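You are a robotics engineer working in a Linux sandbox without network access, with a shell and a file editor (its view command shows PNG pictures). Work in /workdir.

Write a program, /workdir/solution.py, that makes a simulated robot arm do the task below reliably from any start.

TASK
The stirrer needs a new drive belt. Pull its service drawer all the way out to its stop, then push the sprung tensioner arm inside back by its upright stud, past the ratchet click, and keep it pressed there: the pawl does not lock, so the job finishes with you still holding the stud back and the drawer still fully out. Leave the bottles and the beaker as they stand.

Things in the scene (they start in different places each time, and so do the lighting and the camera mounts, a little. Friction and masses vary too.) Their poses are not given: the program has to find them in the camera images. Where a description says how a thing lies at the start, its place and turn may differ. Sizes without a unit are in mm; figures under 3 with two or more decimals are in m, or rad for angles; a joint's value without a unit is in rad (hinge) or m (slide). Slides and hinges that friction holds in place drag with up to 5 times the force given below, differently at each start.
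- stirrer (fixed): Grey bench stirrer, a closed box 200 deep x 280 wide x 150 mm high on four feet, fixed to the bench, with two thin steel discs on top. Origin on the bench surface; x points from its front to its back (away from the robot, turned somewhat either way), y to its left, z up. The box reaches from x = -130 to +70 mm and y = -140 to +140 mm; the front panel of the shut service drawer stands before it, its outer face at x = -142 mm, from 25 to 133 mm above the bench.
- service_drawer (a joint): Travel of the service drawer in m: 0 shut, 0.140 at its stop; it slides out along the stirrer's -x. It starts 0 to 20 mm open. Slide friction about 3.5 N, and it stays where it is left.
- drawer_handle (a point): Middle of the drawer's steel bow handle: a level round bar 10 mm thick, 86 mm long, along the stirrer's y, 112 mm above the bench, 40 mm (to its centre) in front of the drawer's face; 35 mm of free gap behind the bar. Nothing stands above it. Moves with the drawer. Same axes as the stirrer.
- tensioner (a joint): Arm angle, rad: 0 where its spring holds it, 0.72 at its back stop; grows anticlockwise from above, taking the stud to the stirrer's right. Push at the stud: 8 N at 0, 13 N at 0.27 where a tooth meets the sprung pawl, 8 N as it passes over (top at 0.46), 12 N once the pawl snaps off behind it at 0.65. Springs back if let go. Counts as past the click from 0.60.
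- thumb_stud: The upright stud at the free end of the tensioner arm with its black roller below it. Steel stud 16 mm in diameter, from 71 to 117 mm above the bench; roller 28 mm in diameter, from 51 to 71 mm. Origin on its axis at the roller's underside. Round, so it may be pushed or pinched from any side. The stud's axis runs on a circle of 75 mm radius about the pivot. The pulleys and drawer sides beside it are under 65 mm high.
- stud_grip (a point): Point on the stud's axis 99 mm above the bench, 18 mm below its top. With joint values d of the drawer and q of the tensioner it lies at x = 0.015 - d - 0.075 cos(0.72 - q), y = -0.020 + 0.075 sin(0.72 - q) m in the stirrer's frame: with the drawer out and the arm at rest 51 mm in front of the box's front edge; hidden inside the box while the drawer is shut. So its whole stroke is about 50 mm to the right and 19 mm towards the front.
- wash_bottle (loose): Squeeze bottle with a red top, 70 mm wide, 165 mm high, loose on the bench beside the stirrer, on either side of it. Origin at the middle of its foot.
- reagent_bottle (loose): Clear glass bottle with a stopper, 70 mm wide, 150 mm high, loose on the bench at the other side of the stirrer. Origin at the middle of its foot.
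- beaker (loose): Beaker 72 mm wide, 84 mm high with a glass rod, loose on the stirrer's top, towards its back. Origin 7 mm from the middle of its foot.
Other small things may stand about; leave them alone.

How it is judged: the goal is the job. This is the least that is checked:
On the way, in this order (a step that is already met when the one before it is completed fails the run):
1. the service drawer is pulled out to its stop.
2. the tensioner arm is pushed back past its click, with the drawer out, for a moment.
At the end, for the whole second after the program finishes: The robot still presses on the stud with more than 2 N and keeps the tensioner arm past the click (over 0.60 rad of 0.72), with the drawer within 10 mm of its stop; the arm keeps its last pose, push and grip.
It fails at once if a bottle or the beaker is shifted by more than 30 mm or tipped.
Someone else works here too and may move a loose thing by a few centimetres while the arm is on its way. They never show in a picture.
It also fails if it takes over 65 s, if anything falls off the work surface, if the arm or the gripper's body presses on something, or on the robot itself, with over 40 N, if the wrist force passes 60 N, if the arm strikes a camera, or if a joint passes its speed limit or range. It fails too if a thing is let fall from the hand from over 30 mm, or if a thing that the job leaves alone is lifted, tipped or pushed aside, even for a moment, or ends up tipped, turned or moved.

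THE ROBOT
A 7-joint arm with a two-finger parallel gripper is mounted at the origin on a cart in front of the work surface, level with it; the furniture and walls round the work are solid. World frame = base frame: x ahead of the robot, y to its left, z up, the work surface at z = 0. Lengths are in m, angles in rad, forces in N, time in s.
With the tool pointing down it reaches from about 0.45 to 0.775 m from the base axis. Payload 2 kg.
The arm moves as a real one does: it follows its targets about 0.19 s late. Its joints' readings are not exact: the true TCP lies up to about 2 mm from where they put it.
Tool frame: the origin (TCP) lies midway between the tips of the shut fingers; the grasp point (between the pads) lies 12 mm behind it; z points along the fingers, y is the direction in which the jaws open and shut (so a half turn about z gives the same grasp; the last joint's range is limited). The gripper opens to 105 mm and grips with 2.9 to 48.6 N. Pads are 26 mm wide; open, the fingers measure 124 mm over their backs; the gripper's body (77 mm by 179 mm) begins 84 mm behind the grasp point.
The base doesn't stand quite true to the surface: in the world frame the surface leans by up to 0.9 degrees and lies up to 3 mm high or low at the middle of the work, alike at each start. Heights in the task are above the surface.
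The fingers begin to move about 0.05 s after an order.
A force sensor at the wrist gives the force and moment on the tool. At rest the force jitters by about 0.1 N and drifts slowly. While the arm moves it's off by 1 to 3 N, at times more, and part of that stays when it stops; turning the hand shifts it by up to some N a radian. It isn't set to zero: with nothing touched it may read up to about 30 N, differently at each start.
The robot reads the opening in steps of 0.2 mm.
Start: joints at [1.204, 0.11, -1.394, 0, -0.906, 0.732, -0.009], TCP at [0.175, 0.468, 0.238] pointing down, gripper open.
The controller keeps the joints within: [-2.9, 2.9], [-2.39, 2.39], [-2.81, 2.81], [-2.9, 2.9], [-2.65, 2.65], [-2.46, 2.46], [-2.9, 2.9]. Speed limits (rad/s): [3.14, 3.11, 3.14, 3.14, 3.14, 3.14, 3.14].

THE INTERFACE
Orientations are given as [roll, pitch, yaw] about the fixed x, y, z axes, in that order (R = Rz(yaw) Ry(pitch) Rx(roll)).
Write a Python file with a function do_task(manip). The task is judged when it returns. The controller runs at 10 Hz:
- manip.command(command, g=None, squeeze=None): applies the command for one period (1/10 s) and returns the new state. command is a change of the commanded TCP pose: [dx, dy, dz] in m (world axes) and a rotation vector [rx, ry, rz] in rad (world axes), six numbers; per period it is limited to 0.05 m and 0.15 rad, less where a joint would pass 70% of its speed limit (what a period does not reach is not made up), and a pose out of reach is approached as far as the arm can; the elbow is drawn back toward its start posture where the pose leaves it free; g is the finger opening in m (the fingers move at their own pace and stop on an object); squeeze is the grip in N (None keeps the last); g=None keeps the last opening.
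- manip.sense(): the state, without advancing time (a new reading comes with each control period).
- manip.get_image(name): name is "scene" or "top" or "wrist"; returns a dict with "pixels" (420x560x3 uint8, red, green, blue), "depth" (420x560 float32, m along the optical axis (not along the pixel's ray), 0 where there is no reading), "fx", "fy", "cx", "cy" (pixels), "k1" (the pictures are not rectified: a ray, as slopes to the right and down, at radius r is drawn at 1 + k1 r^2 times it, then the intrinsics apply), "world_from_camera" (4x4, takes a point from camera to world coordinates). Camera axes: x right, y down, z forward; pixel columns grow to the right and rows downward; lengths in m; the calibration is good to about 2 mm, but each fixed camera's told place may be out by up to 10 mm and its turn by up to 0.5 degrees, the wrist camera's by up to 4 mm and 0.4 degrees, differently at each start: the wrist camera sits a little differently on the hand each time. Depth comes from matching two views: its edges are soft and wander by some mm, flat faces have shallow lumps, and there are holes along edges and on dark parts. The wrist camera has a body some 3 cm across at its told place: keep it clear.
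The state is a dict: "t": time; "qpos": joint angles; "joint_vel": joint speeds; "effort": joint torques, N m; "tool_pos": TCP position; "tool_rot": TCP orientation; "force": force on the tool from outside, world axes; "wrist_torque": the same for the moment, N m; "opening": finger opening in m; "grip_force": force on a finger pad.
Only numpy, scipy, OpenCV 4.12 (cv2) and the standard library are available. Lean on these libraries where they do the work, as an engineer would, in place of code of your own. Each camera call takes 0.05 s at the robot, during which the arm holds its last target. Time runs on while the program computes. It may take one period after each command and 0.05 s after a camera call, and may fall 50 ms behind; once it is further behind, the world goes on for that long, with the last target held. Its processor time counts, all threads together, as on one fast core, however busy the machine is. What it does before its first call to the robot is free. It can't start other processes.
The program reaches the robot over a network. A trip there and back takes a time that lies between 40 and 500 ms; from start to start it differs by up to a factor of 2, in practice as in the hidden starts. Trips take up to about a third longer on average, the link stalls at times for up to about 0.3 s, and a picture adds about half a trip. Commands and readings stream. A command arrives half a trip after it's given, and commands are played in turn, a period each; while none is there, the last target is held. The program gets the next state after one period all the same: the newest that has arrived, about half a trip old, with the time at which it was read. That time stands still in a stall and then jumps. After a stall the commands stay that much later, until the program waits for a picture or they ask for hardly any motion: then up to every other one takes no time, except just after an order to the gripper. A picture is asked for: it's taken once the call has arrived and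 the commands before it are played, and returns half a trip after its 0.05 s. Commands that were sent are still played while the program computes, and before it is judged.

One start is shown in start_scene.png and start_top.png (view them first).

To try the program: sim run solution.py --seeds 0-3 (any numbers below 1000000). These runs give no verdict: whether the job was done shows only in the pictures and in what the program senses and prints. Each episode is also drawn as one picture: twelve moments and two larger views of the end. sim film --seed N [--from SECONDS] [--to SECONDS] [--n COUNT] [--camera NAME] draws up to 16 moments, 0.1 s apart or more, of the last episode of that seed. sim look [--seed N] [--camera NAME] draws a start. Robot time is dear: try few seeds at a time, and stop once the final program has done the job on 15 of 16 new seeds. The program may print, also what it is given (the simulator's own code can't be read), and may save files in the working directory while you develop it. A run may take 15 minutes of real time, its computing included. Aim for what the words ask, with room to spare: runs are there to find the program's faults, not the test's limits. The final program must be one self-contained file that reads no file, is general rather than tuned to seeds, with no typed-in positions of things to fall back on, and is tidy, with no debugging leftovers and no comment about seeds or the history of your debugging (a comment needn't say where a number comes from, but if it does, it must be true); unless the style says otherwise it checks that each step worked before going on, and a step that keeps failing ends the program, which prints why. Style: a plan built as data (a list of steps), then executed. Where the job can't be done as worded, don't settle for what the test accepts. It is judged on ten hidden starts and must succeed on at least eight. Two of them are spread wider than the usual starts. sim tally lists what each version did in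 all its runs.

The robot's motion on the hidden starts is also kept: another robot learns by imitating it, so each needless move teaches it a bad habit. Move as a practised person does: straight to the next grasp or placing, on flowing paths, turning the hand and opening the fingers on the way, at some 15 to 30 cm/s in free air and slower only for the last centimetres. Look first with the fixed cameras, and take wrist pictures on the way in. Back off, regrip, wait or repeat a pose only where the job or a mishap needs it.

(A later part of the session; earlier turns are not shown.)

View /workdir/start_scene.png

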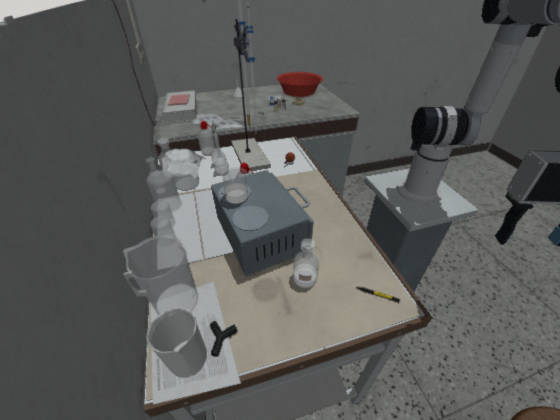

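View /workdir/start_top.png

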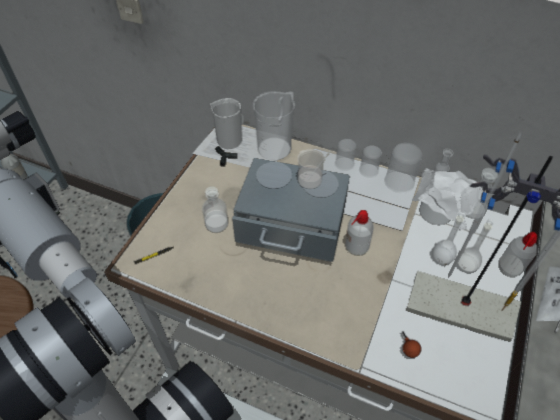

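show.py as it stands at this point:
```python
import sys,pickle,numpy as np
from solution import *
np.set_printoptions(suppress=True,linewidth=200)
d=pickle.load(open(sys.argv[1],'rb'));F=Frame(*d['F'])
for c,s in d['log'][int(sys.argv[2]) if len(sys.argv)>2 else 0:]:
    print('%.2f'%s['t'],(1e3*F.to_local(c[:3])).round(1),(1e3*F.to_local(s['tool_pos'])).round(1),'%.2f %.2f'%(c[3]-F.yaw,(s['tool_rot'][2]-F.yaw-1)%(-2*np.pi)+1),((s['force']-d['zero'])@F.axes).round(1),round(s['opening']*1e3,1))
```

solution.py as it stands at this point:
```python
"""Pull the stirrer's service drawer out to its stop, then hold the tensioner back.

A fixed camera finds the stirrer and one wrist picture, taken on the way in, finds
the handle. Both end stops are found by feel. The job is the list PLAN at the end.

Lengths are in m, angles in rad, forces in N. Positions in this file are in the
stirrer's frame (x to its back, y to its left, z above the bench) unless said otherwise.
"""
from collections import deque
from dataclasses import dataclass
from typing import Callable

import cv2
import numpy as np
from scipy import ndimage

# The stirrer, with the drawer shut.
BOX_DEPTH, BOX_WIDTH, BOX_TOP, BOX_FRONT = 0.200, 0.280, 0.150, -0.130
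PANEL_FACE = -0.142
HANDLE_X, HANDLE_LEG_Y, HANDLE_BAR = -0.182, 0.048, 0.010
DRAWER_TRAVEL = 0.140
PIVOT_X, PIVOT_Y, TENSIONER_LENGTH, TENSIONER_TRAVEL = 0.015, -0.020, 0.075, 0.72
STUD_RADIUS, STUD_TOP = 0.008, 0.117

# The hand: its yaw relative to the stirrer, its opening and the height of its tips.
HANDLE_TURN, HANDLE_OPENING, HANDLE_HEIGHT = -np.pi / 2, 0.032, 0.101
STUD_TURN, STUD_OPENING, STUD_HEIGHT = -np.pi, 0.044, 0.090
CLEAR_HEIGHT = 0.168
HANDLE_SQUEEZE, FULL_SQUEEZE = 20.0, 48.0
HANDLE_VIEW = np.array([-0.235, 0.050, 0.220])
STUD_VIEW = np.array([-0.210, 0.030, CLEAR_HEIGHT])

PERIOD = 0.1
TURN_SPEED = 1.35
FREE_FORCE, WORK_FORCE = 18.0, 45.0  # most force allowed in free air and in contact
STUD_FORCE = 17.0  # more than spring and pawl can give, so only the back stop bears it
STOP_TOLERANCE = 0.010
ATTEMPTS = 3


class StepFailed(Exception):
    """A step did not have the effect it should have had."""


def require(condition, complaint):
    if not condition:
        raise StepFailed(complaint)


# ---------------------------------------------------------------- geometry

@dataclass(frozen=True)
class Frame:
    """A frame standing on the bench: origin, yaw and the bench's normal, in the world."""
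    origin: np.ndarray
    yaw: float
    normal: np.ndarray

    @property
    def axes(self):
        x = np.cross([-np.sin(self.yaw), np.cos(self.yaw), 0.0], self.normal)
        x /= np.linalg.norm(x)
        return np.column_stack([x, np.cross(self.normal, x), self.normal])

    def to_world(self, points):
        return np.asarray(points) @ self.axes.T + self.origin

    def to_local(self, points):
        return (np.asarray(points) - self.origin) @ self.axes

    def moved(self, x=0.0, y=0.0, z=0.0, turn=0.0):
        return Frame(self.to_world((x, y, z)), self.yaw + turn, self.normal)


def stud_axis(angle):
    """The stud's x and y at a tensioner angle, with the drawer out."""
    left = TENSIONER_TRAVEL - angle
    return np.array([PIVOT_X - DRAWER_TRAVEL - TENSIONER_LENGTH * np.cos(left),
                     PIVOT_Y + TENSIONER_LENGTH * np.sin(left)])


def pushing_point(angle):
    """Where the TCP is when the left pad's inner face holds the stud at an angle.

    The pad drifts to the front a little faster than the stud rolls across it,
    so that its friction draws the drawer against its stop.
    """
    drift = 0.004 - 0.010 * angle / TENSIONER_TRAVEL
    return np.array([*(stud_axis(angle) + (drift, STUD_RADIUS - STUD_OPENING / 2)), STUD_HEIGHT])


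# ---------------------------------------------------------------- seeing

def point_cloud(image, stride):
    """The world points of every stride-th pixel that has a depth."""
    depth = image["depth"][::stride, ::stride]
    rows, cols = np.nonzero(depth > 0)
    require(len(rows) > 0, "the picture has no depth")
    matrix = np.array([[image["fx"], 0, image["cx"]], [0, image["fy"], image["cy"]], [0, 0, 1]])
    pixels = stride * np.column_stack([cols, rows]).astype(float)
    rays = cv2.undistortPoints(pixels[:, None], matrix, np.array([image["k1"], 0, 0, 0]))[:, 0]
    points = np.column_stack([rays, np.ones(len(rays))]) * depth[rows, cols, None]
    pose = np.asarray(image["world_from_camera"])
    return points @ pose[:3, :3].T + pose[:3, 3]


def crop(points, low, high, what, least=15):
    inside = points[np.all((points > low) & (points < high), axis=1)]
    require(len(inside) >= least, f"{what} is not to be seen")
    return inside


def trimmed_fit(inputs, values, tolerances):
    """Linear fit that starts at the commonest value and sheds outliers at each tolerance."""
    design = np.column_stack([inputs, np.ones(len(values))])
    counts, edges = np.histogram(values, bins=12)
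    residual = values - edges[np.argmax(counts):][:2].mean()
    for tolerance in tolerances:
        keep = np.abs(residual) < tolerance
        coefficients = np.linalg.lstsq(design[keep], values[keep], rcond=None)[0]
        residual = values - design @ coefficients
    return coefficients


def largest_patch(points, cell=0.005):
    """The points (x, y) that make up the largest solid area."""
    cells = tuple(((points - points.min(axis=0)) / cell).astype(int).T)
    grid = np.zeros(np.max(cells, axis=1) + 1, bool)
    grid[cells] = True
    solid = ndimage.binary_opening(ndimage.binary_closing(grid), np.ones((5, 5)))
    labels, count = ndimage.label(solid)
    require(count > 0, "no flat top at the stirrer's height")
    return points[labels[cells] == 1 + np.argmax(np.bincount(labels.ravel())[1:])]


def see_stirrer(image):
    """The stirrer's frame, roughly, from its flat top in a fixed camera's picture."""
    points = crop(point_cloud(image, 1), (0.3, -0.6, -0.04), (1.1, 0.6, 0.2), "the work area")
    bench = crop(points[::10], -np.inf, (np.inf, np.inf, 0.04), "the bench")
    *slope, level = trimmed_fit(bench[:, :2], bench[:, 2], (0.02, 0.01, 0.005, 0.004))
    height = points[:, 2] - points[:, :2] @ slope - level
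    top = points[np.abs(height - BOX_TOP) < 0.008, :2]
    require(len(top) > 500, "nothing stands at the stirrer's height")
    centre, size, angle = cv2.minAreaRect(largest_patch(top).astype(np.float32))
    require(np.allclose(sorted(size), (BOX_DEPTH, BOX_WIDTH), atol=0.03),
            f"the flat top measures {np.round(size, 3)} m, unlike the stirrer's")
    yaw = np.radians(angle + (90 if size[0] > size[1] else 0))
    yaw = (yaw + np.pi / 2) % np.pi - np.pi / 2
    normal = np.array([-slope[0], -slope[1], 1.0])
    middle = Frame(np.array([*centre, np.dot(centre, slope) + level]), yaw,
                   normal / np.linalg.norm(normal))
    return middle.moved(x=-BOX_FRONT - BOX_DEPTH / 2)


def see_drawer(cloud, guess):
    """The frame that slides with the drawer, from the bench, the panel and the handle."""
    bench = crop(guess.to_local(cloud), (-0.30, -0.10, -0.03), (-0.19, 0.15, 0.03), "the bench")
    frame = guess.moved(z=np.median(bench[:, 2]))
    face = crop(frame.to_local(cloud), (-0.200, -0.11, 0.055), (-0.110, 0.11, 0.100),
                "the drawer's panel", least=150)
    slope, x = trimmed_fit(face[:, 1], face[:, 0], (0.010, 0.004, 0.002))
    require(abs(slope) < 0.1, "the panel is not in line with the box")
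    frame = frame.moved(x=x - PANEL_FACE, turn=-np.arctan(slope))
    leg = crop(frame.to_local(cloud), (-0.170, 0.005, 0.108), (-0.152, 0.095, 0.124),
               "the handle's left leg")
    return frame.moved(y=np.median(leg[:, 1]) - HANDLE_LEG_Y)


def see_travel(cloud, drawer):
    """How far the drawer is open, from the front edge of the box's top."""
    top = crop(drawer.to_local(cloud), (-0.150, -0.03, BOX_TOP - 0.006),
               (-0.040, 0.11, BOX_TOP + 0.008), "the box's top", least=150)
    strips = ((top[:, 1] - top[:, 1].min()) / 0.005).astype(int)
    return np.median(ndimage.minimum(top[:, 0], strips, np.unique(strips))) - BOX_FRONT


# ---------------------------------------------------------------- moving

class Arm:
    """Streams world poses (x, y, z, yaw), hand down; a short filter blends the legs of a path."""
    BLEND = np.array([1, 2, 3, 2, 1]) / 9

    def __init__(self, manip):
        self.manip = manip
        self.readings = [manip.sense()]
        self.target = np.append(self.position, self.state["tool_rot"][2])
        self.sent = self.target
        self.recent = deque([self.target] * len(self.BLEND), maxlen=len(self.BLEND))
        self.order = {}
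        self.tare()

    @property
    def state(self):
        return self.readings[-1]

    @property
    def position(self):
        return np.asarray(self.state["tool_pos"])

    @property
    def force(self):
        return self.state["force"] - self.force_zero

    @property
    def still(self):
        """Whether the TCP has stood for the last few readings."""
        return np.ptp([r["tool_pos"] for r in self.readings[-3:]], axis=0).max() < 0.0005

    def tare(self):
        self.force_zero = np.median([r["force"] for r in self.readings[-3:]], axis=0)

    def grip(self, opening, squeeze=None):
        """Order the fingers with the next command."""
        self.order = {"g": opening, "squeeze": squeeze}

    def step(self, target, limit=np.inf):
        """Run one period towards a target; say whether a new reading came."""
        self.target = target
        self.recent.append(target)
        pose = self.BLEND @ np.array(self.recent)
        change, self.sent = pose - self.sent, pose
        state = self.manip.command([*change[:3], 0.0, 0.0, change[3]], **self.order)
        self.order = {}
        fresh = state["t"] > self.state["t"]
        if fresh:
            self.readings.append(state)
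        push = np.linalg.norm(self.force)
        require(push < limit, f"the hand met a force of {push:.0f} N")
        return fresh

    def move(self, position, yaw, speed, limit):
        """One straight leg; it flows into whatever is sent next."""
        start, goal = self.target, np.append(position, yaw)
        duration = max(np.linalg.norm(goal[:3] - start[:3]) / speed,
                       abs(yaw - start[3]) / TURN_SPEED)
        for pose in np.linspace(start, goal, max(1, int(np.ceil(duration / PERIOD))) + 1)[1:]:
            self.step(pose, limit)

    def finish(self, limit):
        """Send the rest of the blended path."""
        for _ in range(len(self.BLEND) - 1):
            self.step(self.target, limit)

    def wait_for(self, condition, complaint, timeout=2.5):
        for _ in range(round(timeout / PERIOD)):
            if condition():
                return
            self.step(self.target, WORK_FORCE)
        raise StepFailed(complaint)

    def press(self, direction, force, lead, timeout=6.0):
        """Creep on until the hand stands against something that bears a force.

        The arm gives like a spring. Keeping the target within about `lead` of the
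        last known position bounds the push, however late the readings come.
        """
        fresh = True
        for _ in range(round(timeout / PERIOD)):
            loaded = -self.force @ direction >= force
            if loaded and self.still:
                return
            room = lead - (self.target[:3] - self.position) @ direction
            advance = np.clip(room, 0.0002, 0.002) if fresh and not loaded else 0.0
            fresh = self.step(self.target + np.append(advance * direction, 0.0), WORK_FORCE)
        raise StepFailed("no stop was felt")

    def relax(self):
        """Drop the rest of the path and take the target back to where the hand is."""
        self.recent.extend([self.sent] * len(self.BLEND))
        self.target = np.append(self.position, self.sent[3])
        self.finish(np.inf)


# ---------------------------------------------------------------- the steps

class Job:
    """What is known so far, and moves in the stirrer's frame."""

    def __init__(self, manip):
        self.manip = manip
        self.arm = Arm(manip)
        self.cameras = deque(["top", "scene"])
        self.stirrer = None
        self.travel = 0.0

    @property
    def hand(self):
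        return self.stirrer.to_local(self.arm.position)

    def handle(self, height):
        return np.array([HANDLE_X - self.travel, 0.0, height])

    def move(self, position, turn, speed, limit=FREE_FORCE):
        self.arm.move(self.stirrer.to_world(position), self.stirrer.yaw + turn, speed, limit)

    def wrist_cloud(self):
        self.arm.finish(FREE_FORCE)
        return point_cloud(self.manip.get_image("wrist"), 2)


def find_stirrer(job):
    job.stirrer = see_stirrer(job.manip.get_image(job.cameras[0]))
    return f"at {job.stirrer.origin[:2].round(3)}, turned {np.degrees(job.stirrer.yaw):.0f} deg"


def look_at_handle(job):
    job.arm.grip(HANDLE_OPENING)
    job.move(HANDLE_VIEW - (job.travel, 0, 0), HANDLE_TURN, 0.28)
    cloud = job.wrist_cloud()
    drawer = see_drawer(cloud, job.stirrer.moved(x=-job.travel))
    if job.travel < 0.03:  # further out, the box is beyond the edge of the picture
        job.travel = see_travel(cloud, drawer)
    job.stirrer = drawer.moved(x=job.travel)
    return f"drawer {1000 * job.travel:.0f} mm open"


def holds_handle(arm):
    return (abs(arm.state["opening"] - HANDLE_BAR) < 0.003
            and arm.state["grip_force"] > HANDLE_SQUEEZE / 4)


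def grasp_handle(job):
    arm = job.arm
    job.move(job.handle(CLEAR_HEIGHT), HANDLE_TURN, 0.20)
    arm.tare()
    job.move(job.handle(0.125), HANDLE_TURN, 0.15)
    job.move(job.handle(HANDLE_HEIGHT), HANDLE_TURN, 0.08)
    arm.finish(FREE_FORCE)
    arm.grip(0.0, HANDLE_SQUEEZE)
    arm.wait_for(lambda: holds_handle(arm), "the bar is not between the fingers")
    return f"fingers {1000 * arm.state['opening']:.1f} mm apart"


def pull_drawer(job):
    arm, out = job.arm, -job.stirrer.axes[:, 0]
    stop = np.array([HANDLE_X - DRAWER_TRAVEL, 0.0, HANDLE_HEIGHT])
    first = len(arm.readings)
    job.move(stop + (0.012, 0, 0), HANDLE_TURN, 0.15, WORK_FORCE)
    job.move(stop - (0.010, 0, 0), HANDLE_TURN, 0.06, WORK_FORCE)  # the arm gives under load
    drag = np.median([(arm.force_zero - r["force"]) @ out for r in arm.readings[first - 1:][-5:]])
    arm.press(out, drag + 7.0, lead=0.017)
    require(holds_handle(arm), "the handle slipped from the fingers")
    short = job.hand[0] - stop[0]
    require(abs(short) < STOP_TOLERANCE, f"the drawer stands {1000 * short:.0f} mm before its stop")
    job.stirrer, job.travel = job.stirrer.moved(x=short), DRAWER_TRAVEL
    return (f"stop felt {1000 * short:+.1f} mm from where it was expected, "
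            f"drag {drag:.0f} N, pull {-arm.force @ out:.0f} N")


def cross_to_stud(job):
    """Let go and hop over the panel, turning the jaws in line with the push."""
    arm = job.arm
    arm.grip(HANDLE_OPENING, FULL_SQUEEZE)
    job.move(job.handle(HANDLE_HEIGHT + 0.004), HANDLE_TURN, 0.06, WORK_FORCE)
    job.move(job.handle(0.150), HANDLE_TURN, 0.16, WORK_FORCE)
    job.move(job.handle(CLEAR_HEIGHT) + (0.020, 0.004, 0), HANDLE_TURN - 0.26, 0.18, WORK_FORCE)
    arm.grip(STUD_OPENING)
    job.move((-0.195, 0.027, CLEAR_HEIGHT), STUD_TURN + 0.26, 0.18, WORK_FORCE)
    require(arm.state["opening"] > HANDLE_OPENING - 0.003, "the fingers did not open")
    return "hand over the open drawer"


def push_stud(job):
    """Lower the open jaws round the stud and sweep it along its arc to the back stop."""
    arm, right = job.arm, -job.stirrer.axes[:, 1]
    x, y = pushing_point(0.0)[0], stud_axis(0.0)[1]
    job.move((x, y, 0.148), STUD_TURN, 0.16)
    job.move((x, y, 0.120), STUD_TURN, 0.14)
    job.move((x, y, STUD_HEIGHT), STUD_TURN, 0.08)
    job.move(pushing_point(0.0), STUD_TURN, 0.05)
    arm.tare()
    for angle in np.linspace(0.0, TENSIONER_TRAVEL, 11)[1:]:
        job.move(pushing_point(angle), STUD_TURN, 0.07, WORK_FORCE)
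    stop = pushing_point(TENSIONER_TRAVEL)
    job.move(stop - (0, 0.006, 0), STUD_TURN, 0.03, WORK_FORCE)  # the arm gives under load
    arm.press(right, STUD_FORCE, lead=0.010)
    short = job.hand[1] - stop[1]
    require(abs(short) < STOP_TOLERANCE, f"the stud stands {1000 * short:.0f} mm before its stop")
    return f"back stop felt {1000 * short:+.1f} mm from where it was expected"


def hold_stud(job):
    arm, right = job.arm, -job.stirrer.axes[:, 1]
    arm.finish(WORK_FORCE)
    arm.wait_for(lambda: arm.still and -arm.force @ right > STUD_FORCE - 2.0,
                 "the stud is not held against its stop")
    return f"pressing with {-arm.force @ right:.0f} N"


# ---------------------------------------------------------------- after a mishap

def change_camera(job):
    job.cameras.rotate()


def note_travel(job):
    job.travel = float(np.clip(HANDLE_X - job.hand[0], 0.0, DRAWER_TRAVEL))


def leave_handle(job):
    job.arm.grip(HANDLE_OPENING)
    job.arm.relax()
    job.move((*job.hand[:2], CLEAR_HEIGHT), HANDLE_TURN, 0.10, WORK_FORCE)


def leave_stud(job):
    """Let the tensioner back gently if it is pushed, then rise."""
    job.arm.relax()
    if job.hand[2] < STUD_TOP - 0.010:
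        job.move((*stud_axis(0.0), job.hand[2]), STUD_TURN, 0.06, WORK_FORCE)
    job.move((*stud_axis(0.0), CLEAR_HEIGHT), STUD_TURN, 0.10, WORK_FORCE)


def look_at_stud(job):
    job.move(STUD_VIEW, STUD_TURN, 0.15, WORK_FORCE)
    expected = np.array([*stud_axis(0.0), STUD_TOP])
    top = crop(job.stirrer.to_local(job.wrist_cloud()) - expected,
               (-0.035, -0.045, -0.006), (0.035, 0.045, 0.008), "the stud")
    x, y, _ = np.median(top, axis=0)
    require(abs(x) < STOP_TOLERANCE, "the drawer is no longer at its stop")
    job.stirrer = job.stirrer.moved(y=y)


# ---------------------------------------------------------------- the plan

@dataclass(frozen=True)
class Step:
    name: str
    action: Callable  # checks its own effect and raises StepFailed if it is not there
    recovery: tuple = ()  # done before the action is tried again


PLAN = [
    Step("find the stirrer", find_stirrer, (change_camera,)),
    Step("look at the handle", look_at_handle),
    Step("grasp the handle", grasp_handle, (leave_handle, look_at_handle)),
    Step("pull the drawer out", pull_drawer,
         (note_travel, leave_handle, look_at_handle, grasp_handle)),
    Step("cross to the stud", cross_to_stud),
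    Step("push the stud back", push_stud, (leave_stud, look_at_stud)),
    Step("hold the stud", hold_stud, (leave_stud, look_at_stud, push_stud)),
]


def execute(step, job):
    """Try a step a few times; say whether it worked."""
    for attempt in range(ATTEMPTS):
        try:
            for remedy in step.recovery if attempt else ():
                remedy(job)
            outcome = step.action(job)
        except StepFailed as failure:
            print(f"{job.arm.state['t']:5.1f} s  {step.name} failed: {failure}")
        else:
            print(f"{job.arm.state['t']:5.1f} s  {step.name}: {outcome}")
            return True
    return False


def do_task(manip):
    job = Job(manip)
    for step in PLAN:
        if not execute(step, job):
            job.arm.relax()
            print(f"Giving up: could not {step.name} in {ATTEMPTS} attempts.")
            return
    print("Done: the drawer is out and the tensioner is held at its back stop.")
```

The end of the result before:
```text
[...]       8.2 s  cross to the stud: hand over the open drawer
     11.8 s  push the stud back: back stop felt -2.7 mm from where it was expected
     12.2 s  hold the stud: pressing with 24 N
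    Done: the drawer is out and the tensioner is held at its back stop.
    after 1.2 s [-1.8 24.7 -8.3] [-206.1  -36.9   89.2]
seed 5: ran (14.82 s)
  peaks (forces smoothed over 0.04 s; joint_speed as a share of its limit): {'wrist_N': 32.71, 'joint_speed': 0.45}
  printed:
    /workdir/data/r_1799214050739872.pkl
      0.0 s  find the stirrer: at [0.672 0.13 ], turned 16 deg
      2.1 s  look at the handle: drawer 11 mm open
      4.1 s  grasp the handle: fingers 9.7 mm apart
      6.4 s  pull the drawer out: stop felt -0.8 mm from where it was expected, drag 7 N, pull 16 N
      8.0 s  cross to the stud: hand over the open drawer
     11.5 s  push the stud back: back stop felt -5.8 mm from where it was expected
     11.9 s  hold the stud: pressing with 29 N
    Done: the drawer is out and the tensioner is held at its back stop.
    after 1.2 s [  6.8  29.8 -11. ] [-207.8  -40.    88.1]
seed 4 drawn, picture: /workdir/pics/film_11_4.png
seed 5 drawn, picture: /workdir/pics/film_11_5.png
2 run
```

```bash
cd /workdir; python3 show.py data/r_1799214050739872.pkl 18
```

View /workdir/pics/film_11_5.png

```text
1.98 [-238.6   42.3  214.4] [-262.5  100.2  217.8] -1.57 -1.66 [-0.5 -0.7  0.6] 31.9
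2.13 [-237.6   39.4  214.3] [-250.2   68.8  216.3] -1.57 -1.61 [-0.2 -0.7 -0. ] 31.9
2.42 [-236.3   38.3  213. ] [-240.5   43.3  215.2] -1.57 -1.58 [-0.8 -1.  -0.2] 31.9
2.52 [-232.5   35.   209.1] [-238.8   41.4  215.1] -1.57 -1.57 [-0.4 -0.5 -0. ] 31.9
2.62 [-225.    28.5  201.4] [-237.2   39.9  214.2] -1.57 -1.57 [-0.3 -0.3  0. ] 31.9
2.72 [-214.9   19.7  191.1] [-234.6   37.3  211.5] -1.57 -1.57 [-0.5  0.   0.1] 31.9
2.82 [-204.8   10.9  179.3] [-229.7   32.5  206.1] -1.57 -1.57 [-0.3 -0.6  0.6] 31.9
2.92 [-197.3    4.4  166.8] [-221.1   25.5  197.8] -1.57 -1.57 [-0.  -0.8 -0.3] 31.9
3.02 [-193.5    1.1  153.4] [-211.8   17.5  187.2] -1.57 -1.57 [ 0.1 -0.8  0.2] 31.9
3.12 [-192.2    0.   140. ] [-203.6   10.3  175.4] -1.57 -1.57 [-0.8 -1.1 -0.4] 31.9
3.22 [-192.2    0.   127.8] [-195.9    5.   164.7] -1.57 -1.57 [ 0.8 -1.1  0.8] 31.9
3.32 [-192.2    0.   117.7] [-191.1    2.   153.1] -1.57 -1.57 [-0.7 -0.9  1.3] 31.9
3.42 [-192.2    0.   109.9] [-191.3    1.   139.5] -1.57 -1.57 [-1.4 -0.3 -0.5] 31.9
3.52 [-192.2    0.   104.6] [-191.7    0.6  127.6] -1.57 -1.57 [-0.2 -0.1 -0.5] 31.9
3.62 [-192.2    0.   101.9] [-191.8    0.5  118.1] -1.57 -1.57 [-1.  -0.1 -0.8] 31.9
3.68 [-192.2    0.   101. ] [-191.9    0.5  113.1] -1.57 -1.57 [ 0.  -0.1 -0.5] 31.9
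3.82 [-192.2    0.   101. ] [-192.     0.4  106.3] -1.57 -1.57 [-0.3 -0.6 -0.9] 31.9
3.92 [-192.2    0.   101. ] [-192.     0.3  103.8] -1.57 -1.57 [-0.3 -0.5 -0.6] 28.3
4.02 [-192.2    0.   101. ] [-191.9    0.3  102.7] -1.57 -1.57 [-0.1 -0.4 -0.2] 13.1
4.12 [-192.2    0.   101. ] [-192.     0.3  102.5] -1.57 -1.57 [-2.3 -0.2  5.4] 9.7
4.21 [-193.9    0.   101. ] [-192.     0.3  102.5] -1.57 -1.57 [-2.3 -0.2  5.5] 9.7
4.32 [-198.7    0.   101. ] [-192.     0.3  102.5] -1.57 -1.57 [-1.9 -0.2  7.6] 9.7
4.42 [-208.5    0.   101. ] [-192.     0.3  102.4] -1.57 -1.57 [-2.5  0.2 24. ] 9.7
4.51 [-221.5    0.   101. ] [-192.     0.2  102.4] -1.57 -1.57 [ 2.3  4.  18.7] 9.7
4.62 [-236.1    0.   101. ] [-194.3    0.2  102.4] -1.57 -1.57 [ 8.1  5.4 12.4] 9.7
4.72 [-250.7    0.   101. ] [-202.4    0.1  102.5] -1.57 -1.57 [ 7.7  7.  11.6] 9.7
4.82 [-265.3    0.   101. ] [-215.     0.1  102.6] -1.57 -1.57 [ 6.6  6.3 10.1] 9.7
4.92 [-279.9    0.   101. ] [-229.     0.1  102.7] -1.57 -1.57 [6.5 6.9 9.9] 9.7
5.02 [-293.6    0.   101. ] [-243.4    0.1  102.8] -1.57 -1.57 [6.8 7.4 9.9] 9.7
5.12 [-305.1    0.   101. ] [-257.9    0.   102.8] -1.57 -1.57 [ 7.1  7.6 11. ] 9.7
5.22 [-313.7    0.   101. ] [-272.    -0.   102.9] -1.57 -1.57 [ 6.5  6.9 11.5] 9.7
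5.32 [-320.2    0.   101. ] [-284.9   -0.1  103. ] -1.57 -1.57 [ 6.2  7.5 11.8] 9.7
5.42 [-325.1    0.   101. ] [-295.5   -0.1  103.1] -1.57 -1.57 [ 6.2  7.6 12.3] 9.7
5.52 [-328.8    0.   101. ] [-303.9   -0.1  103.1] -1.57 -1.57 [ 5.6  8.2 13.2] 9.7
5.62 [-330.8    0.   101. ] [-310.4   -0.1  103.2] -1.57 -1.57 [ 5.9  8.1 13.6] 9.7
5.72 [-331.6    0.   101. ] [-315.3   -0.1  103.2] -1.57 -1.57 [ 5.9  8.7 14.8] 9.7
5.82 [-331.8    0.   101. ] [-318.7   -0.1  103.2] -1.57 -1.57 [ 5.4  8.2 15.5] 9.7
5.92 [-332.2   -0.   101. ] [-320.7   -0.1  103.2] -1.57 -1.57 [ 5.3  7.  15.3] 9.7
6.02 [-333.1    0.   101. ] [-321.7   -0.1  103.2] -1.57 -1.57 [ 5.9  8.4 15.3] 9.7
6.12 [-334.5    0.   101. ] [-322.    -0.1  103.2] -1.57 -1.57 [ 6.9  7.6 14.1] 9.7
6.22 [-336.2    0.   101. ] [-322.    -0.1  103.2] -1.57 -1.57 [ 8.9  7.1 12.3] 9.7
6.32 [-337.7    0.   101. ] [-322.    -0.1  103.2] -1.57 -1.57 [11.7  7.9  8.9] 9.7
6.42 [-338.7    0.   101. ] [-322.    -0.1  103.2] -1.57 -1.57 [15.4  7.9  5. ] 9.7
6.52 [-338.5    0.   101.1] [-322.    -0.2  103.2] -1.57 -1.57 [19.1  7.8  0.9] 9.7
6.62 [-336.8    0.   101.6] [-323.6   -0.2  102.9] -1.57 -1.57 [7.1 2.1 5.4] 13.3
6.72 [-333.     0.   102.5] [-330.7    0.2  101.3] -1.57 -1.57 [ 1.5 -1.   2.9] 27.3
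6.82 [-328.5    0.   105.2] [-332.8    0.3  100.9] -1.57 -1.57 [ 3.2 -2.6  2. ] 31.5
6.92 [-324.6    0.   111.1] [-333.2    0.3  101.1] -1.57 -1.57 [ 5.9 -1.5 -6.2] 31.9
7.02 [-322.6    0.   121.5] [-333.2    0.3  102.4] -1.57 -1.57 [ 1.4 -0.5 -2.3] 31.9
7.12 [-320.9    0.2  134.3] [-331.1    0.   106.8] -1.59 -1.57 [-1.1 -0.8 -0.7] 31.9
7.22 [-317.6    0.9  147.3] [-326.7   -0.9  114.9] -1.63 -1.58 [-0.4 -0.6 -0.2] 31.9
7.32 [-310.5    2.3  157.3] [-323.7   -1.   124.9] -1.72 -1.59 [-0.5 -0.2  0.1] 31.9
7.42 [-300.5    4.4  164. ] [-320.3   -0.1  136.1] -1.83 -1.62 [-1.  -0.7  0.1] 35.8
7.52 [-288.2    7.   167. ] [-314.5    0.9  148.5] -1.96 -1.67 [-0.6 -0.1  0.2] 42.8
7.62 [-275.3    9.8  168. ] [-306.5    2.4  158.2] -2.09 -1.76 [-0.7 -1.4 -0.4] 43.8
7.72 [-261.9   12.6  168. ] [-298.2    4.6  163.9] -2.22 -1.87 [ 0.1 -0.4 -0.1] 44.0
7.82 [-248.5   15.5  168. ] [-287.7    7.1  167. ] -2.36 -1.99 [-0.8 -0.5 -0.8] 44.0
7.92 [-235.1   18.4  168. ] [-275.2    9.8  168.5] -2.49 -2.12 [ 1.2 -0.9 -0.7] 44.0
8.02 [-221.7   21.2  168. ] [-262.2   12.5  169.1] -2.62 -2.25 [ 1.   0.5 -0.6] 44.0
8.12 [-208.9   23.9  166.9] [-249.1   15.3  169.4] -2.75 -2.38 [ 0.3 -1.5 -0.7] 44.0
8.22 [-197.    26.3  163.6] [-235.8   18.1  169.4] -2.88 -2.51 [ 0.2 -0.4 -1.3] 44.0
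8.32 [-187.7   27.9  156.4] [-222.6   20.8  168.8] -3.00 -2.64 [ 0.4 -0.5 -0.1] 44.0
8.42 [-181.3   28.9  146.2] [-210.    23.3  166.7] -3.08 -2.77 [ 0.4 -0.3 -1.2] 44.0
8.52 [-178.4   29.3  134.3] [-199.    25.4  162. ] -3.13 -2.89 [-0.1  0.2 -0.6] 44.0
8.62 [-177.4   29.5  122.9] [-191.7   27.   154.5] -3.14 -2.99 [1.  1.1 0.1] 44.0
8.71 [-177.4   29.5  113.2] [-187.    27.9  145.6] -3.14 -3.06 [ 1.3 -1.3 -0.6] 44.0
8.82 [-177.4   29.5  105. ] [-180.3   28.3  136.8] -3.14 -3.11 [ 0.8 -0.2  0.3] 44.0
8.92 [-177.4   28.9   98.3] [-177.4   28.6  126.8] -3.14 -3.13 [ 0.7 -0.2 -0. ] 44.0
9.02 [-177.4   27.4   93.3] [-177.5   29.   115.8] -3.14 -3.14 [-0.1 -0.  -0.3] 44.0
9.12 [-177.4   24.3   90.8] [-177.7   29.1  106.7] -3.14 -3.14 [0.1 0.2 0.2] 44.0
9.22 [-177.9   20.2   90. ] [-177.6   29.    99.9] -3.14 -3.14 [ 0.1 -0.2 -0.6] 44.0
9.32 [-179.3   15.6   90. ] [-177.4   28.9   95.4] -3.14 -3.14 [ 0.4 -0.  -0.1] 44.0
9.42 [-182.1   11.2   90. ] [-177.6   26.1   92.8] -3.14 -3.14 [ 0.4  0.3 -0.5] 44.0
9.52 [-185.7    6.7   90. ] [-178.4   21.2   91.3] -3.14 -3.14 [ 0.4 -0.7 -0.3] 44.0
9.62 [-189.4    2.1   90. ] [-180.7   16.    89.1] -3.14 -3.14 [ 0.6 -0.7  0.1] 44.0
9.72 [-192.9   -2.7   90. ] [-183.4   11.    87.9] -3.14 -3.14 [ 1.  -0.4 -0.5] 44.0
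9.82 [-195.9   -7.7   90. ] [-186.3    7.3   88.2] -3.14 -3.14 [ 0.4 10.9 -5.7] 44.0
9.92 [-198.7  -12.8   90. ] [-189.8    3.1   88.2] -3.14 -3.14 [ 0.5 11.3 -5. ] 44.0
10.02 [-201.  -18.   90.] [-193.4   -1.6   88.2] -3.14 -3.14 [-0.2 11.1 -4.1] 44.0
10.12 [-203.   -23.3   90. ] [-196.6   -6.5   88.2] -3.14 -3.14 [-0.  11.4 -4. ] 44.0
10.22 [-204.5  -28.2   90. ] [-199.2  -11.    88.2] -3.14 -3.14 [ 1.2 18.  -4.8] 44.3
10.32 [-205.4  -32.5   90. ] [-201.5  -16.    88.2] -3.14 -3.14 [ 0.2 12.2 -3.7] 44.0
10.42 [-205.9  -35.6   90. ] [-203.6  -21.3   88.2] -3.14 -3.14 [-0.8 12.  -4.1] 44.0
10.52 [-206.   -37.8   90. ] [-205.1  -26.1   88.2] -3.14 -3.14 [-1.  10.  -2.7] 44.0
10.62 [-206.   -39.2   90. ] [-206.2  -30.1   88.2] -3.14 -3.14 [-1.   9.5 -3. ] 44.0
10.72 [-206.  -40.   90.] [-206.8  -32.9   88.2] -3.14 -3.14 [-0.7 11.6 -2.9] 44.0
10.82 [-206.   -40.6   90. ] [-207.1  -34.9   88.2] -3.14 -3.14 [-0.7 12.1 -3.2] 44.0
10.92 [-206.   -41.4   90. ] [-207.4  -36.3   88.2] -3.14 -3.14 [-0.4 11.9 -3.3] 44.0
11.02 [-206.   -42.8   90. ] [-207.5  -37.2   88.2] -3.14 -3.14 [ 0.2 11.8 -4. ] 44.0
11.12 [-206.   -44.4   90. ] [-207.6  -38.1   88.2] -3.14 -3.14 [ 1.3 11.7 -4.5] 44.0
11.22 [-206.   -45.9   90. ] [-207.7  -39.1   88.3] -3.14 -3.14 [ 1.3 11.7 -5. ] 44.0
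11.32 [-206.   -47.1   90. ] [-207.8  -39.6   88.2] -3.14 -3.14 [ 2.5 18.1 -5.6] 44.3
11.42 [-206.  -48.   90.] [-207.8  -39.7   88.2] -3.14 -3.14 [ 3.7 21.4 -6.8] 44.3
11.52 [-206.   -48.6   90. ] [-207.8  -39.8   88.2] -3.14 -3.14 [ 4.6 24.1 -8.1] 44.3
11.62 [-206.  -49.   90.] [-207.8  -39.9   88.2] -3.14 -3.14 [ 5.6 26.4 -8.9] 44.3
11.72 [-206.   -49.1   90. ] [-207.8  -39.9   88.2] -3.14 -3.14 [ 6.  27.9 -9.7] 44.3
11.82 [-206.   -49.1   90. ] [-207.8  -40.    88.2] -3.14 -3.14 [  6.3  28.9 -10.4] 44.3
11.92 [-206.   -49.1   90. ] [-207.8  -40.    88.1] -3.14 -3.14 [  6.5  29.4 -10.7] 44.3
12.02 [-206.   -49.1   90. ] [-207.8  -40.    88.1] -3.14 -3.14 [  6.8  29.7 -10.8] 44.3
12.12 [-206.   -49.1   90. ] [-207.8  -40.    88.1] -3.14 -3.14 [  6.9  29.8 -10.9] 44.3
12.22 [-206.   -49.1   90. ] [-207.8  -40.    88.1] -3.14 -3.14 [  6.9  29.8 -11. ] 44.3
12.32 [-206.   -49.1   90. ] [-207.8  -40.    88.1] -3.14 -3.14 [  6.8  29.9 -11. ] 44.3
12.42 [-206.   -49.1   90. ] [-207.8  -40.    88.1] -3.14 -3.14 [  6.9  29.9 -11. ] 44.3
12.52 [-206.   -49.1   90. ] [-207.8  -40.    88.1] -3.14 -3.14 [  6.7  29.9 -11.1] 44.3
12.62 [-206.   -49.1   90. ] [-207.8  -40.    88.1] -3.14 -3.14 [  6.9  29.8 -11. ] 44.3
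12.72 [-206.   -49.1   90. ] [-207.8  -40.    88.1] -3.14 -3.14 [  6.8  29.9 -10.9] 44.3
12.82 [-206.   -49.1   90. ] [-207.8  -40.    88.1] -3.14 -3.14 [  6.9  30.  -10.9] 44.3
12.92 [-206.   -49.1   90. ] [-207.8  -40.    88.1] -3.14 -3.14 [  6.7  29.8 -10.9] 44.3
13.02 [-206.   -49.1   90. ] [-207.8  -40.    88.1] -3.14 -3.14 [  6.8  29.8 -11. ] 44.3
13.12 [-206.   -49.1   90. ] [-207.8  -40.    88.1] -3.14 -3.14 [  6.8  29.8 -11. ] 44.3
```

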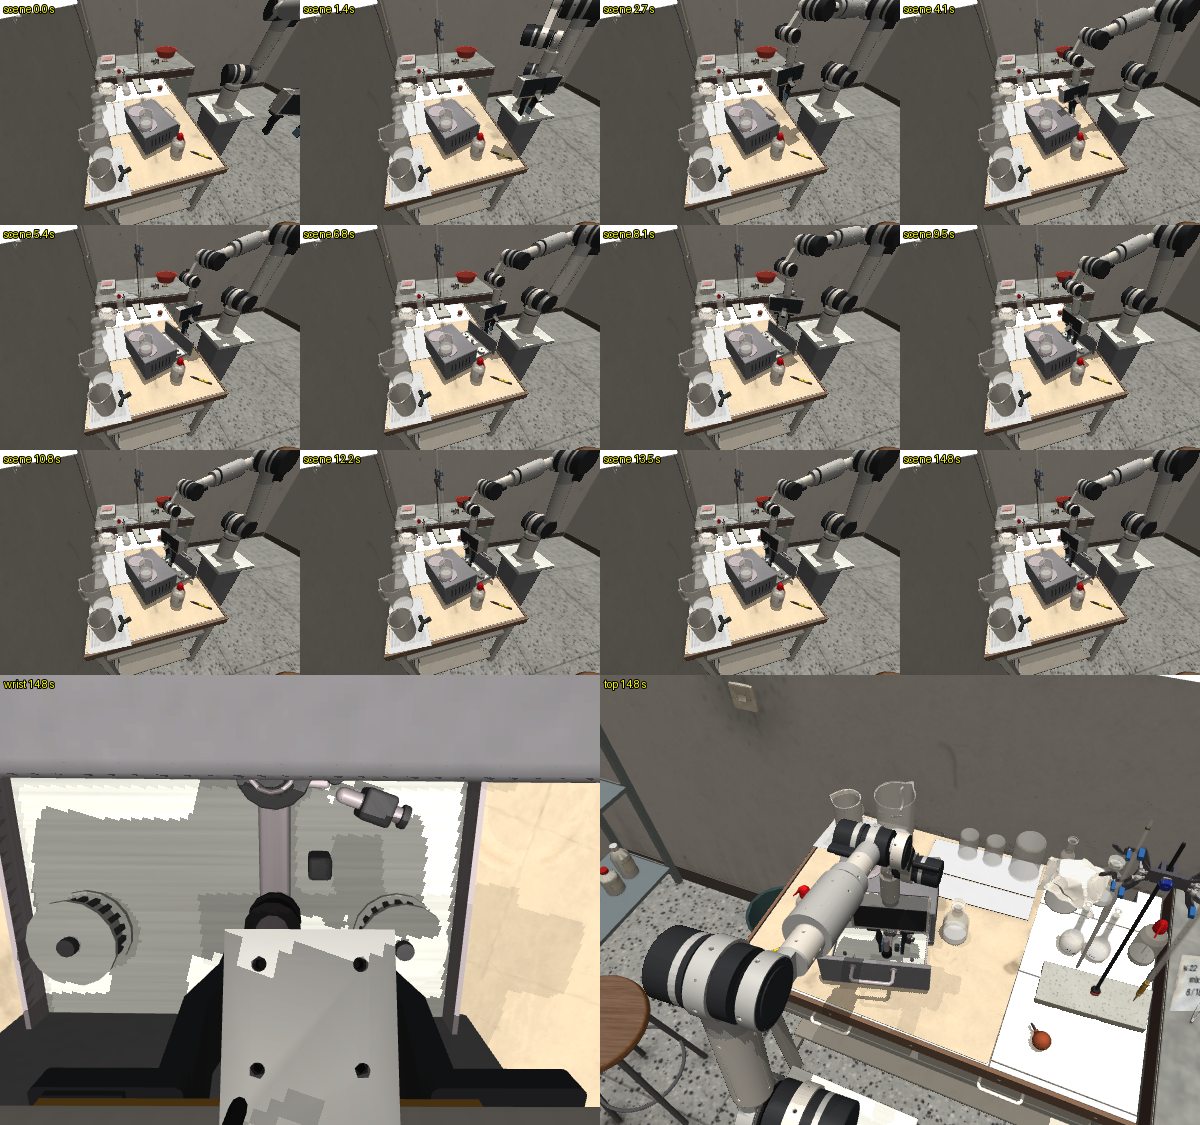

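```bash
cd /workdir; python3 - <<'E'
s=open('solution.py').read()
def rep(a,b):
    global s
    assert s.count(a)==1,a
    s=s.replace(a,b)
rep("""    job.move(stop - (0.010, 0, 0), HANDLE_TURN, 0.06, WORK_FORCE)  # the arm gives under load
    drag = np.median([(arm.force_zero - r["force"]) @ out for r in arm.readings[first - 1:][-5:]])
""","""    job.move(stop - (0.012, 0, 0), HANDLE_TURN, 0.08, WORK_FORCE)  # the arm gives under load
    arm.wait_for(lambda: job.hand[0] < stop[0] + 0.030, "the drawer does not follow")
    drag = arm.drag(out, first)
""")
rep("""    def grip(self""","""    def drag(self, direction, first):
        \"\"\"The usual resistance in the readings, from `first` on, in which the hand advanced.\"\"\"
        loads = [(self.force_zero - now["force"]) @ direction
                 for before, now in zip(self.readings[first - 1:], self.readings[first:])
                 if (now["tool_pos"] - before["tool_pos"]) @ direction > 0.002]
        return np.median(loads) if loads else MOST_DRAG

    def grip(self""")
rep("DRAWER_TRAVEL = 0.140\n","DRAWER_TRAVEL, MOST_DRAG = 0.140, 17.5\n")
rep("""    \"\"\"Let go and hop""","""    \"\"\"Ease off, let go and hop""")
rep("""    arm.grip(HANDLE_OPENING, FULL_SQUEEZE)
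    job.move(job.handle(HANDLE_HEIGHT + 0.004), HANDLE_TURN, 0.06, WORK_FORCE)
""","""    job.move(job.handle(HANDLE_HEIGHT) - (0.003, 0, 0), HANDLE_TURN, 0.07, WORK_FORCE)
    arm.step(arm.target, WORK_FORCE)
    arm.grip(HANDLE_OPENING, FULL_SQUEEZE)
    job.move(job.handle(HANDLE_HEIGHT + 0.004), HANDLE_TURN, 0.06, WORK_FORCE)
""")
rep("stop - (0, 0.006, 0), STUD_TURN, 0.03","stop - (0, 0.005, 0), STUD_TURN, 0.03")
rep("lead=0.010","lead=0.007")
rep("= 18.0, 45.0","= 22.0, 45.0")
rep("""    x, y, _ = np.median(top, axis=0)
""","""    x, y, _ = np.median(top, axis=0)
    job.arm.tare()
""")
open('solution.py','w').write(s)
E
cat > post.py <<'E'
import sys,pickle,numpy as np
from solution import *
for f in sys.argv[1:]:
    d=pickle.load(open(f,'rb'));F=Frame(*d['F']);ims=d['ims']
    if len(ims)<4: print(f,'short');continue
    F0=see_stirrer(ims[0]);c=point_cloud(ims[1],2);D=see_drawer(c,F0);d0=see_travel(c,D)
    xs=[]
    for im,off in((ims[0],d0),(ims[-2],.14)):
        p=F0.to_local(point_cloud(im,1));p=crop(p,(-.167-off,-.12,.04),(-.117-off,.12,.075),'x');xs.append(np.median(p[:,0]))
    p=F.to_local(point_cloud(ims[-1],1));a=crop(p,(-.175,-.05,.04),(-.14,.03,.07),'arm')
    a=a[(a[:,1]>-.034)]; z=np.percentile(a[:,2],50); 
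    p=D.to_local(c); t=crop(p,(-.142,.1,.127),(-.132,.17,.137),'p',1)
    lat=np.median([s['t'] for _,s in d['log'][:3]])
    print(f[-12:],'d0 %.1f dfinal(top cam) %.1f'%(1e3*d0,1e3*(d0+xs[0]-xs[1])),'panel end %.1f'%(1e3*np.percentile(t[:,1],98)),'coarse err',(1e3*F0.to_local(F.origin)).round(0),'%.1f deg'%np.degrees(F.yaw-F0.yaw))
E
cat solution.py tail.txt > dev.py; sim run dev.py --seeds 10-15 | tee o.txt; python3 post.py $(grep -o '/workdir/data/r_.*pkl' o.txt)
```

```text
seed 10: ran (15.25 s)
  peaks (forces smoothed over 0.04 s; joint_speed as a share of its limit): {'wrist_N': 26.8, 'joint_speed': 0.4}
  printed:
    /workdir/data/r_1799214108919045.pkl
      0.0 s  find the stirrer: at [0.711 0.053], turned -9 deg
      2.2 s  look at the handle: drawer 16 mm open
      4.2 s  grasp the handle: fingers 11.9 mm apart
      6.0 s  pull the drawer out: stop felt +3.0 mm from where it was expected, drag 13 N, pull 22 N
      7.8 s  cross to the stud: hand over the open drawer
     11.9 s  push the stud back: back stop felt -0.2 mm from where it was expected
     12.3 s  hold the stud: pressing with 19 N
    Done: the drawer is out and the tensioner is held at its back stop.
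    after 1.2 s [ 0.7 19.2 -8.3] [-204.5  -34.2   88.9]
seed 11: ran (15.52 s)
  peaks (forces smoothed over 0.04 s; joint_speed as a share of its limit): {'wrist_N': 25.46, 'joint_speed': 0.41}
  printed:
    /workdir/data/r_1799214108864573.pkl
      0.0 s  find the stirrer: at [ 0.738 -0.014], turned -10 deg
      2.5 s  look at the handle: drawer 10 mm open
      4.6 s  grasp the handle: fingers 9.7 mm apart
      7.0 s  pull the drawer out: stop felt -1.2 mm from where it was expected, drag 10 N, pull 20 N
      8.8 s  cross to the stud: hand over the open drawer
     12.2 s  push the stud back: back stop felt +0.7 mm from where it was expected
     12.6 s  hold the stud: pressing with 19 N
    Done: the drawer is out and the tensioner is held at its back stop.
    after 1.2 s [ 1.1 19.  -7.8] [-204.3  -33.4   87.9]
seed 12: ran (17.47 s)
  peaks (forces smoothed over 0.04 s; joint_speed as a share of its limit): {'wrist_N': 23.22, 'joint_speed': 0.41}
  printed:
    /workdir/data/r_1799214108882080.pkl
      0.0 s  find the stirrer: at [0.687 0.174], turned 5 deg
      1.9 s  look at the handle: drawer 21 mm open
      4.0 s  grasp the handle: fingers 9.7 mm apart
      6.6 s  pull the drawer out: stop felt +0.0 mm from where it was expected, drag 10 N, pull 17 N
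      8.3 s  cross to the stud: hand over the open drawer
     14.1 s  push the stud back: back stop felt -4.1 mm from where it was expected
     14.4 s  hold the stud: pressing with 19 N
    Done: the drawer is out and the tensioner is held at its back stop.
    after 1.2 s [-2.6 19.  -1.8] [-206.2  -38.2   89.5]
seed 13: ran (15.66 s)
  peaks (forces smoothed over 0.04 s; joint_speed as a share of its limit): {'wrist_N': 28.77, 'joint_speed': 0.45}
  printed:
    /workdir/data/r_1799214108902056.pkl
      0.0 s  find the stirrer: at [0.673 0.126], turned 18 deg
      2.3 s  look at the handle: drawer 5 mm open
      4.4 s  grasp the handle: fingers 9.7 mm apart
      7.2 s  pull the drawer out: stop felt -3.2 mm from where it was expected, drag 9 N, pull 17 N
      9.0 s  cross to the stud: hand over the open drawer
     12.3 s  push the stud back: back stop felt -3.1 mm from where it was expected
     12.7 s  hold the stud: pressing with 23 N
    Done: the drawer is out and the tensioner is held at its back stop.
    after 1.2 s [ 6.1 24.  -2.3] [-206.5  -37.4   88.7]
seed 14: ran (14.74 s)
  peaks (forces smoothed over 0.04 s; joint_speed as a share of its limit): {'wrist_N': 25.92, 'joint_speed': 0.43}
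  printed:
    /workdir/data/r_1799214119364656.pkl
      0.0 s  find the stirrer: at [0.677 0.19 ], turned 14 deg
      2.0 s  look at the handle: drawer 17 mm open
      4.1 s  grasp the handle: fingers 9.7 mm apart
      6.3 s  pull the drawer out: stop felt -0.8 mm from where it was expected, drag 6 N, pull 13 N
      8.1 s  cross to the stud: hand over the open drawer
     11.4 s  push the stud back: back stop felt -3.1 mm from where it was expected
     11.8 s  hold the stud: pressing with 25 N
    Done: the drawer is out and the tensioner is held at its back stop.
    after 1.2 s [-0.6 25.2 -6.3] [-206.2  -37.3   88.1]
seed 15: ran (16.52 s)
  peaks (forces smoothed over 0.04 s; joint_speed as a share of its limit): {'wrist_N': 27.52, 'joint_speed': 0.4}
  printed:
    /workdir/data/r_1799214120090936.pkl
      0.0 s  find the stirrer: at [0.731 0.174], turned -7 deg
      2.0 s  look at the handle: drawer 6 mm open
      4.0 s  grasp the handle: fingers 9.7 mm apart
      6.0 s  pull the drawer out: stop felt +3.5 mm from where it was expected, drag 13 N, pull 24 N
      7.8 s  cross to the stud: hand over the open drawer
     13.3 s  push the stud back: back stop felt -2.6 mm from where it was expected
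     13.7 s  hold the stud: pressing with 19 N
    Done: the drawer is out and the tensioner is held at its back stop.
    after 1.2 s [-1.2 19.2 -7.1] [-205.4  -36.7   89.7]
seed 10 drawn, picture: /workdir/pics/film_17_10.png
seed 11 drawn, picture: /workdir/pics/film_17_11.png
seed 12 drawn, picture: /workdir/pics/film_17_12.png
seed 13 drawn, picture: /workdir/pics/film_17_13.png
seed 14 drawn, picture: /workdir/pics/film_17_14.png
seed 15 drawn, picture: /workdir/pics/film_17_15.png
6 run
08919045.pkl d0 16.3 dfinal(top cam) 143.4 panel end 133.9 coarse err [ 5.  4. -6.] -2.3 deg
08864573.pkl d0 9.8 dfinal(top cam) 139.8 panel end 132.8 coarse err [8. 0. 6.] -2.0 deg
08882080.pkl d0 20.7 dfinal(top cam) 141.5 panel end 132.8 coarse err [4. 7. 1.] 0.3 deg
08902056.pkl d0 4.5 dfinal(top cam) 144.5 panel end 134.3 coarse err [-2.  3. -7.] 0.1 deg
19364656.pkl d0 16.9 dfinal(top cam) 143.9 panel end 132.8 coarse err [  1. -12.   3.] -0.9 deg
20090936.pkl d0 5.8 dfinal(top cam) 144.1 panel end 133.6 coarse err [2. 4. 2.] 1.0 deg
```

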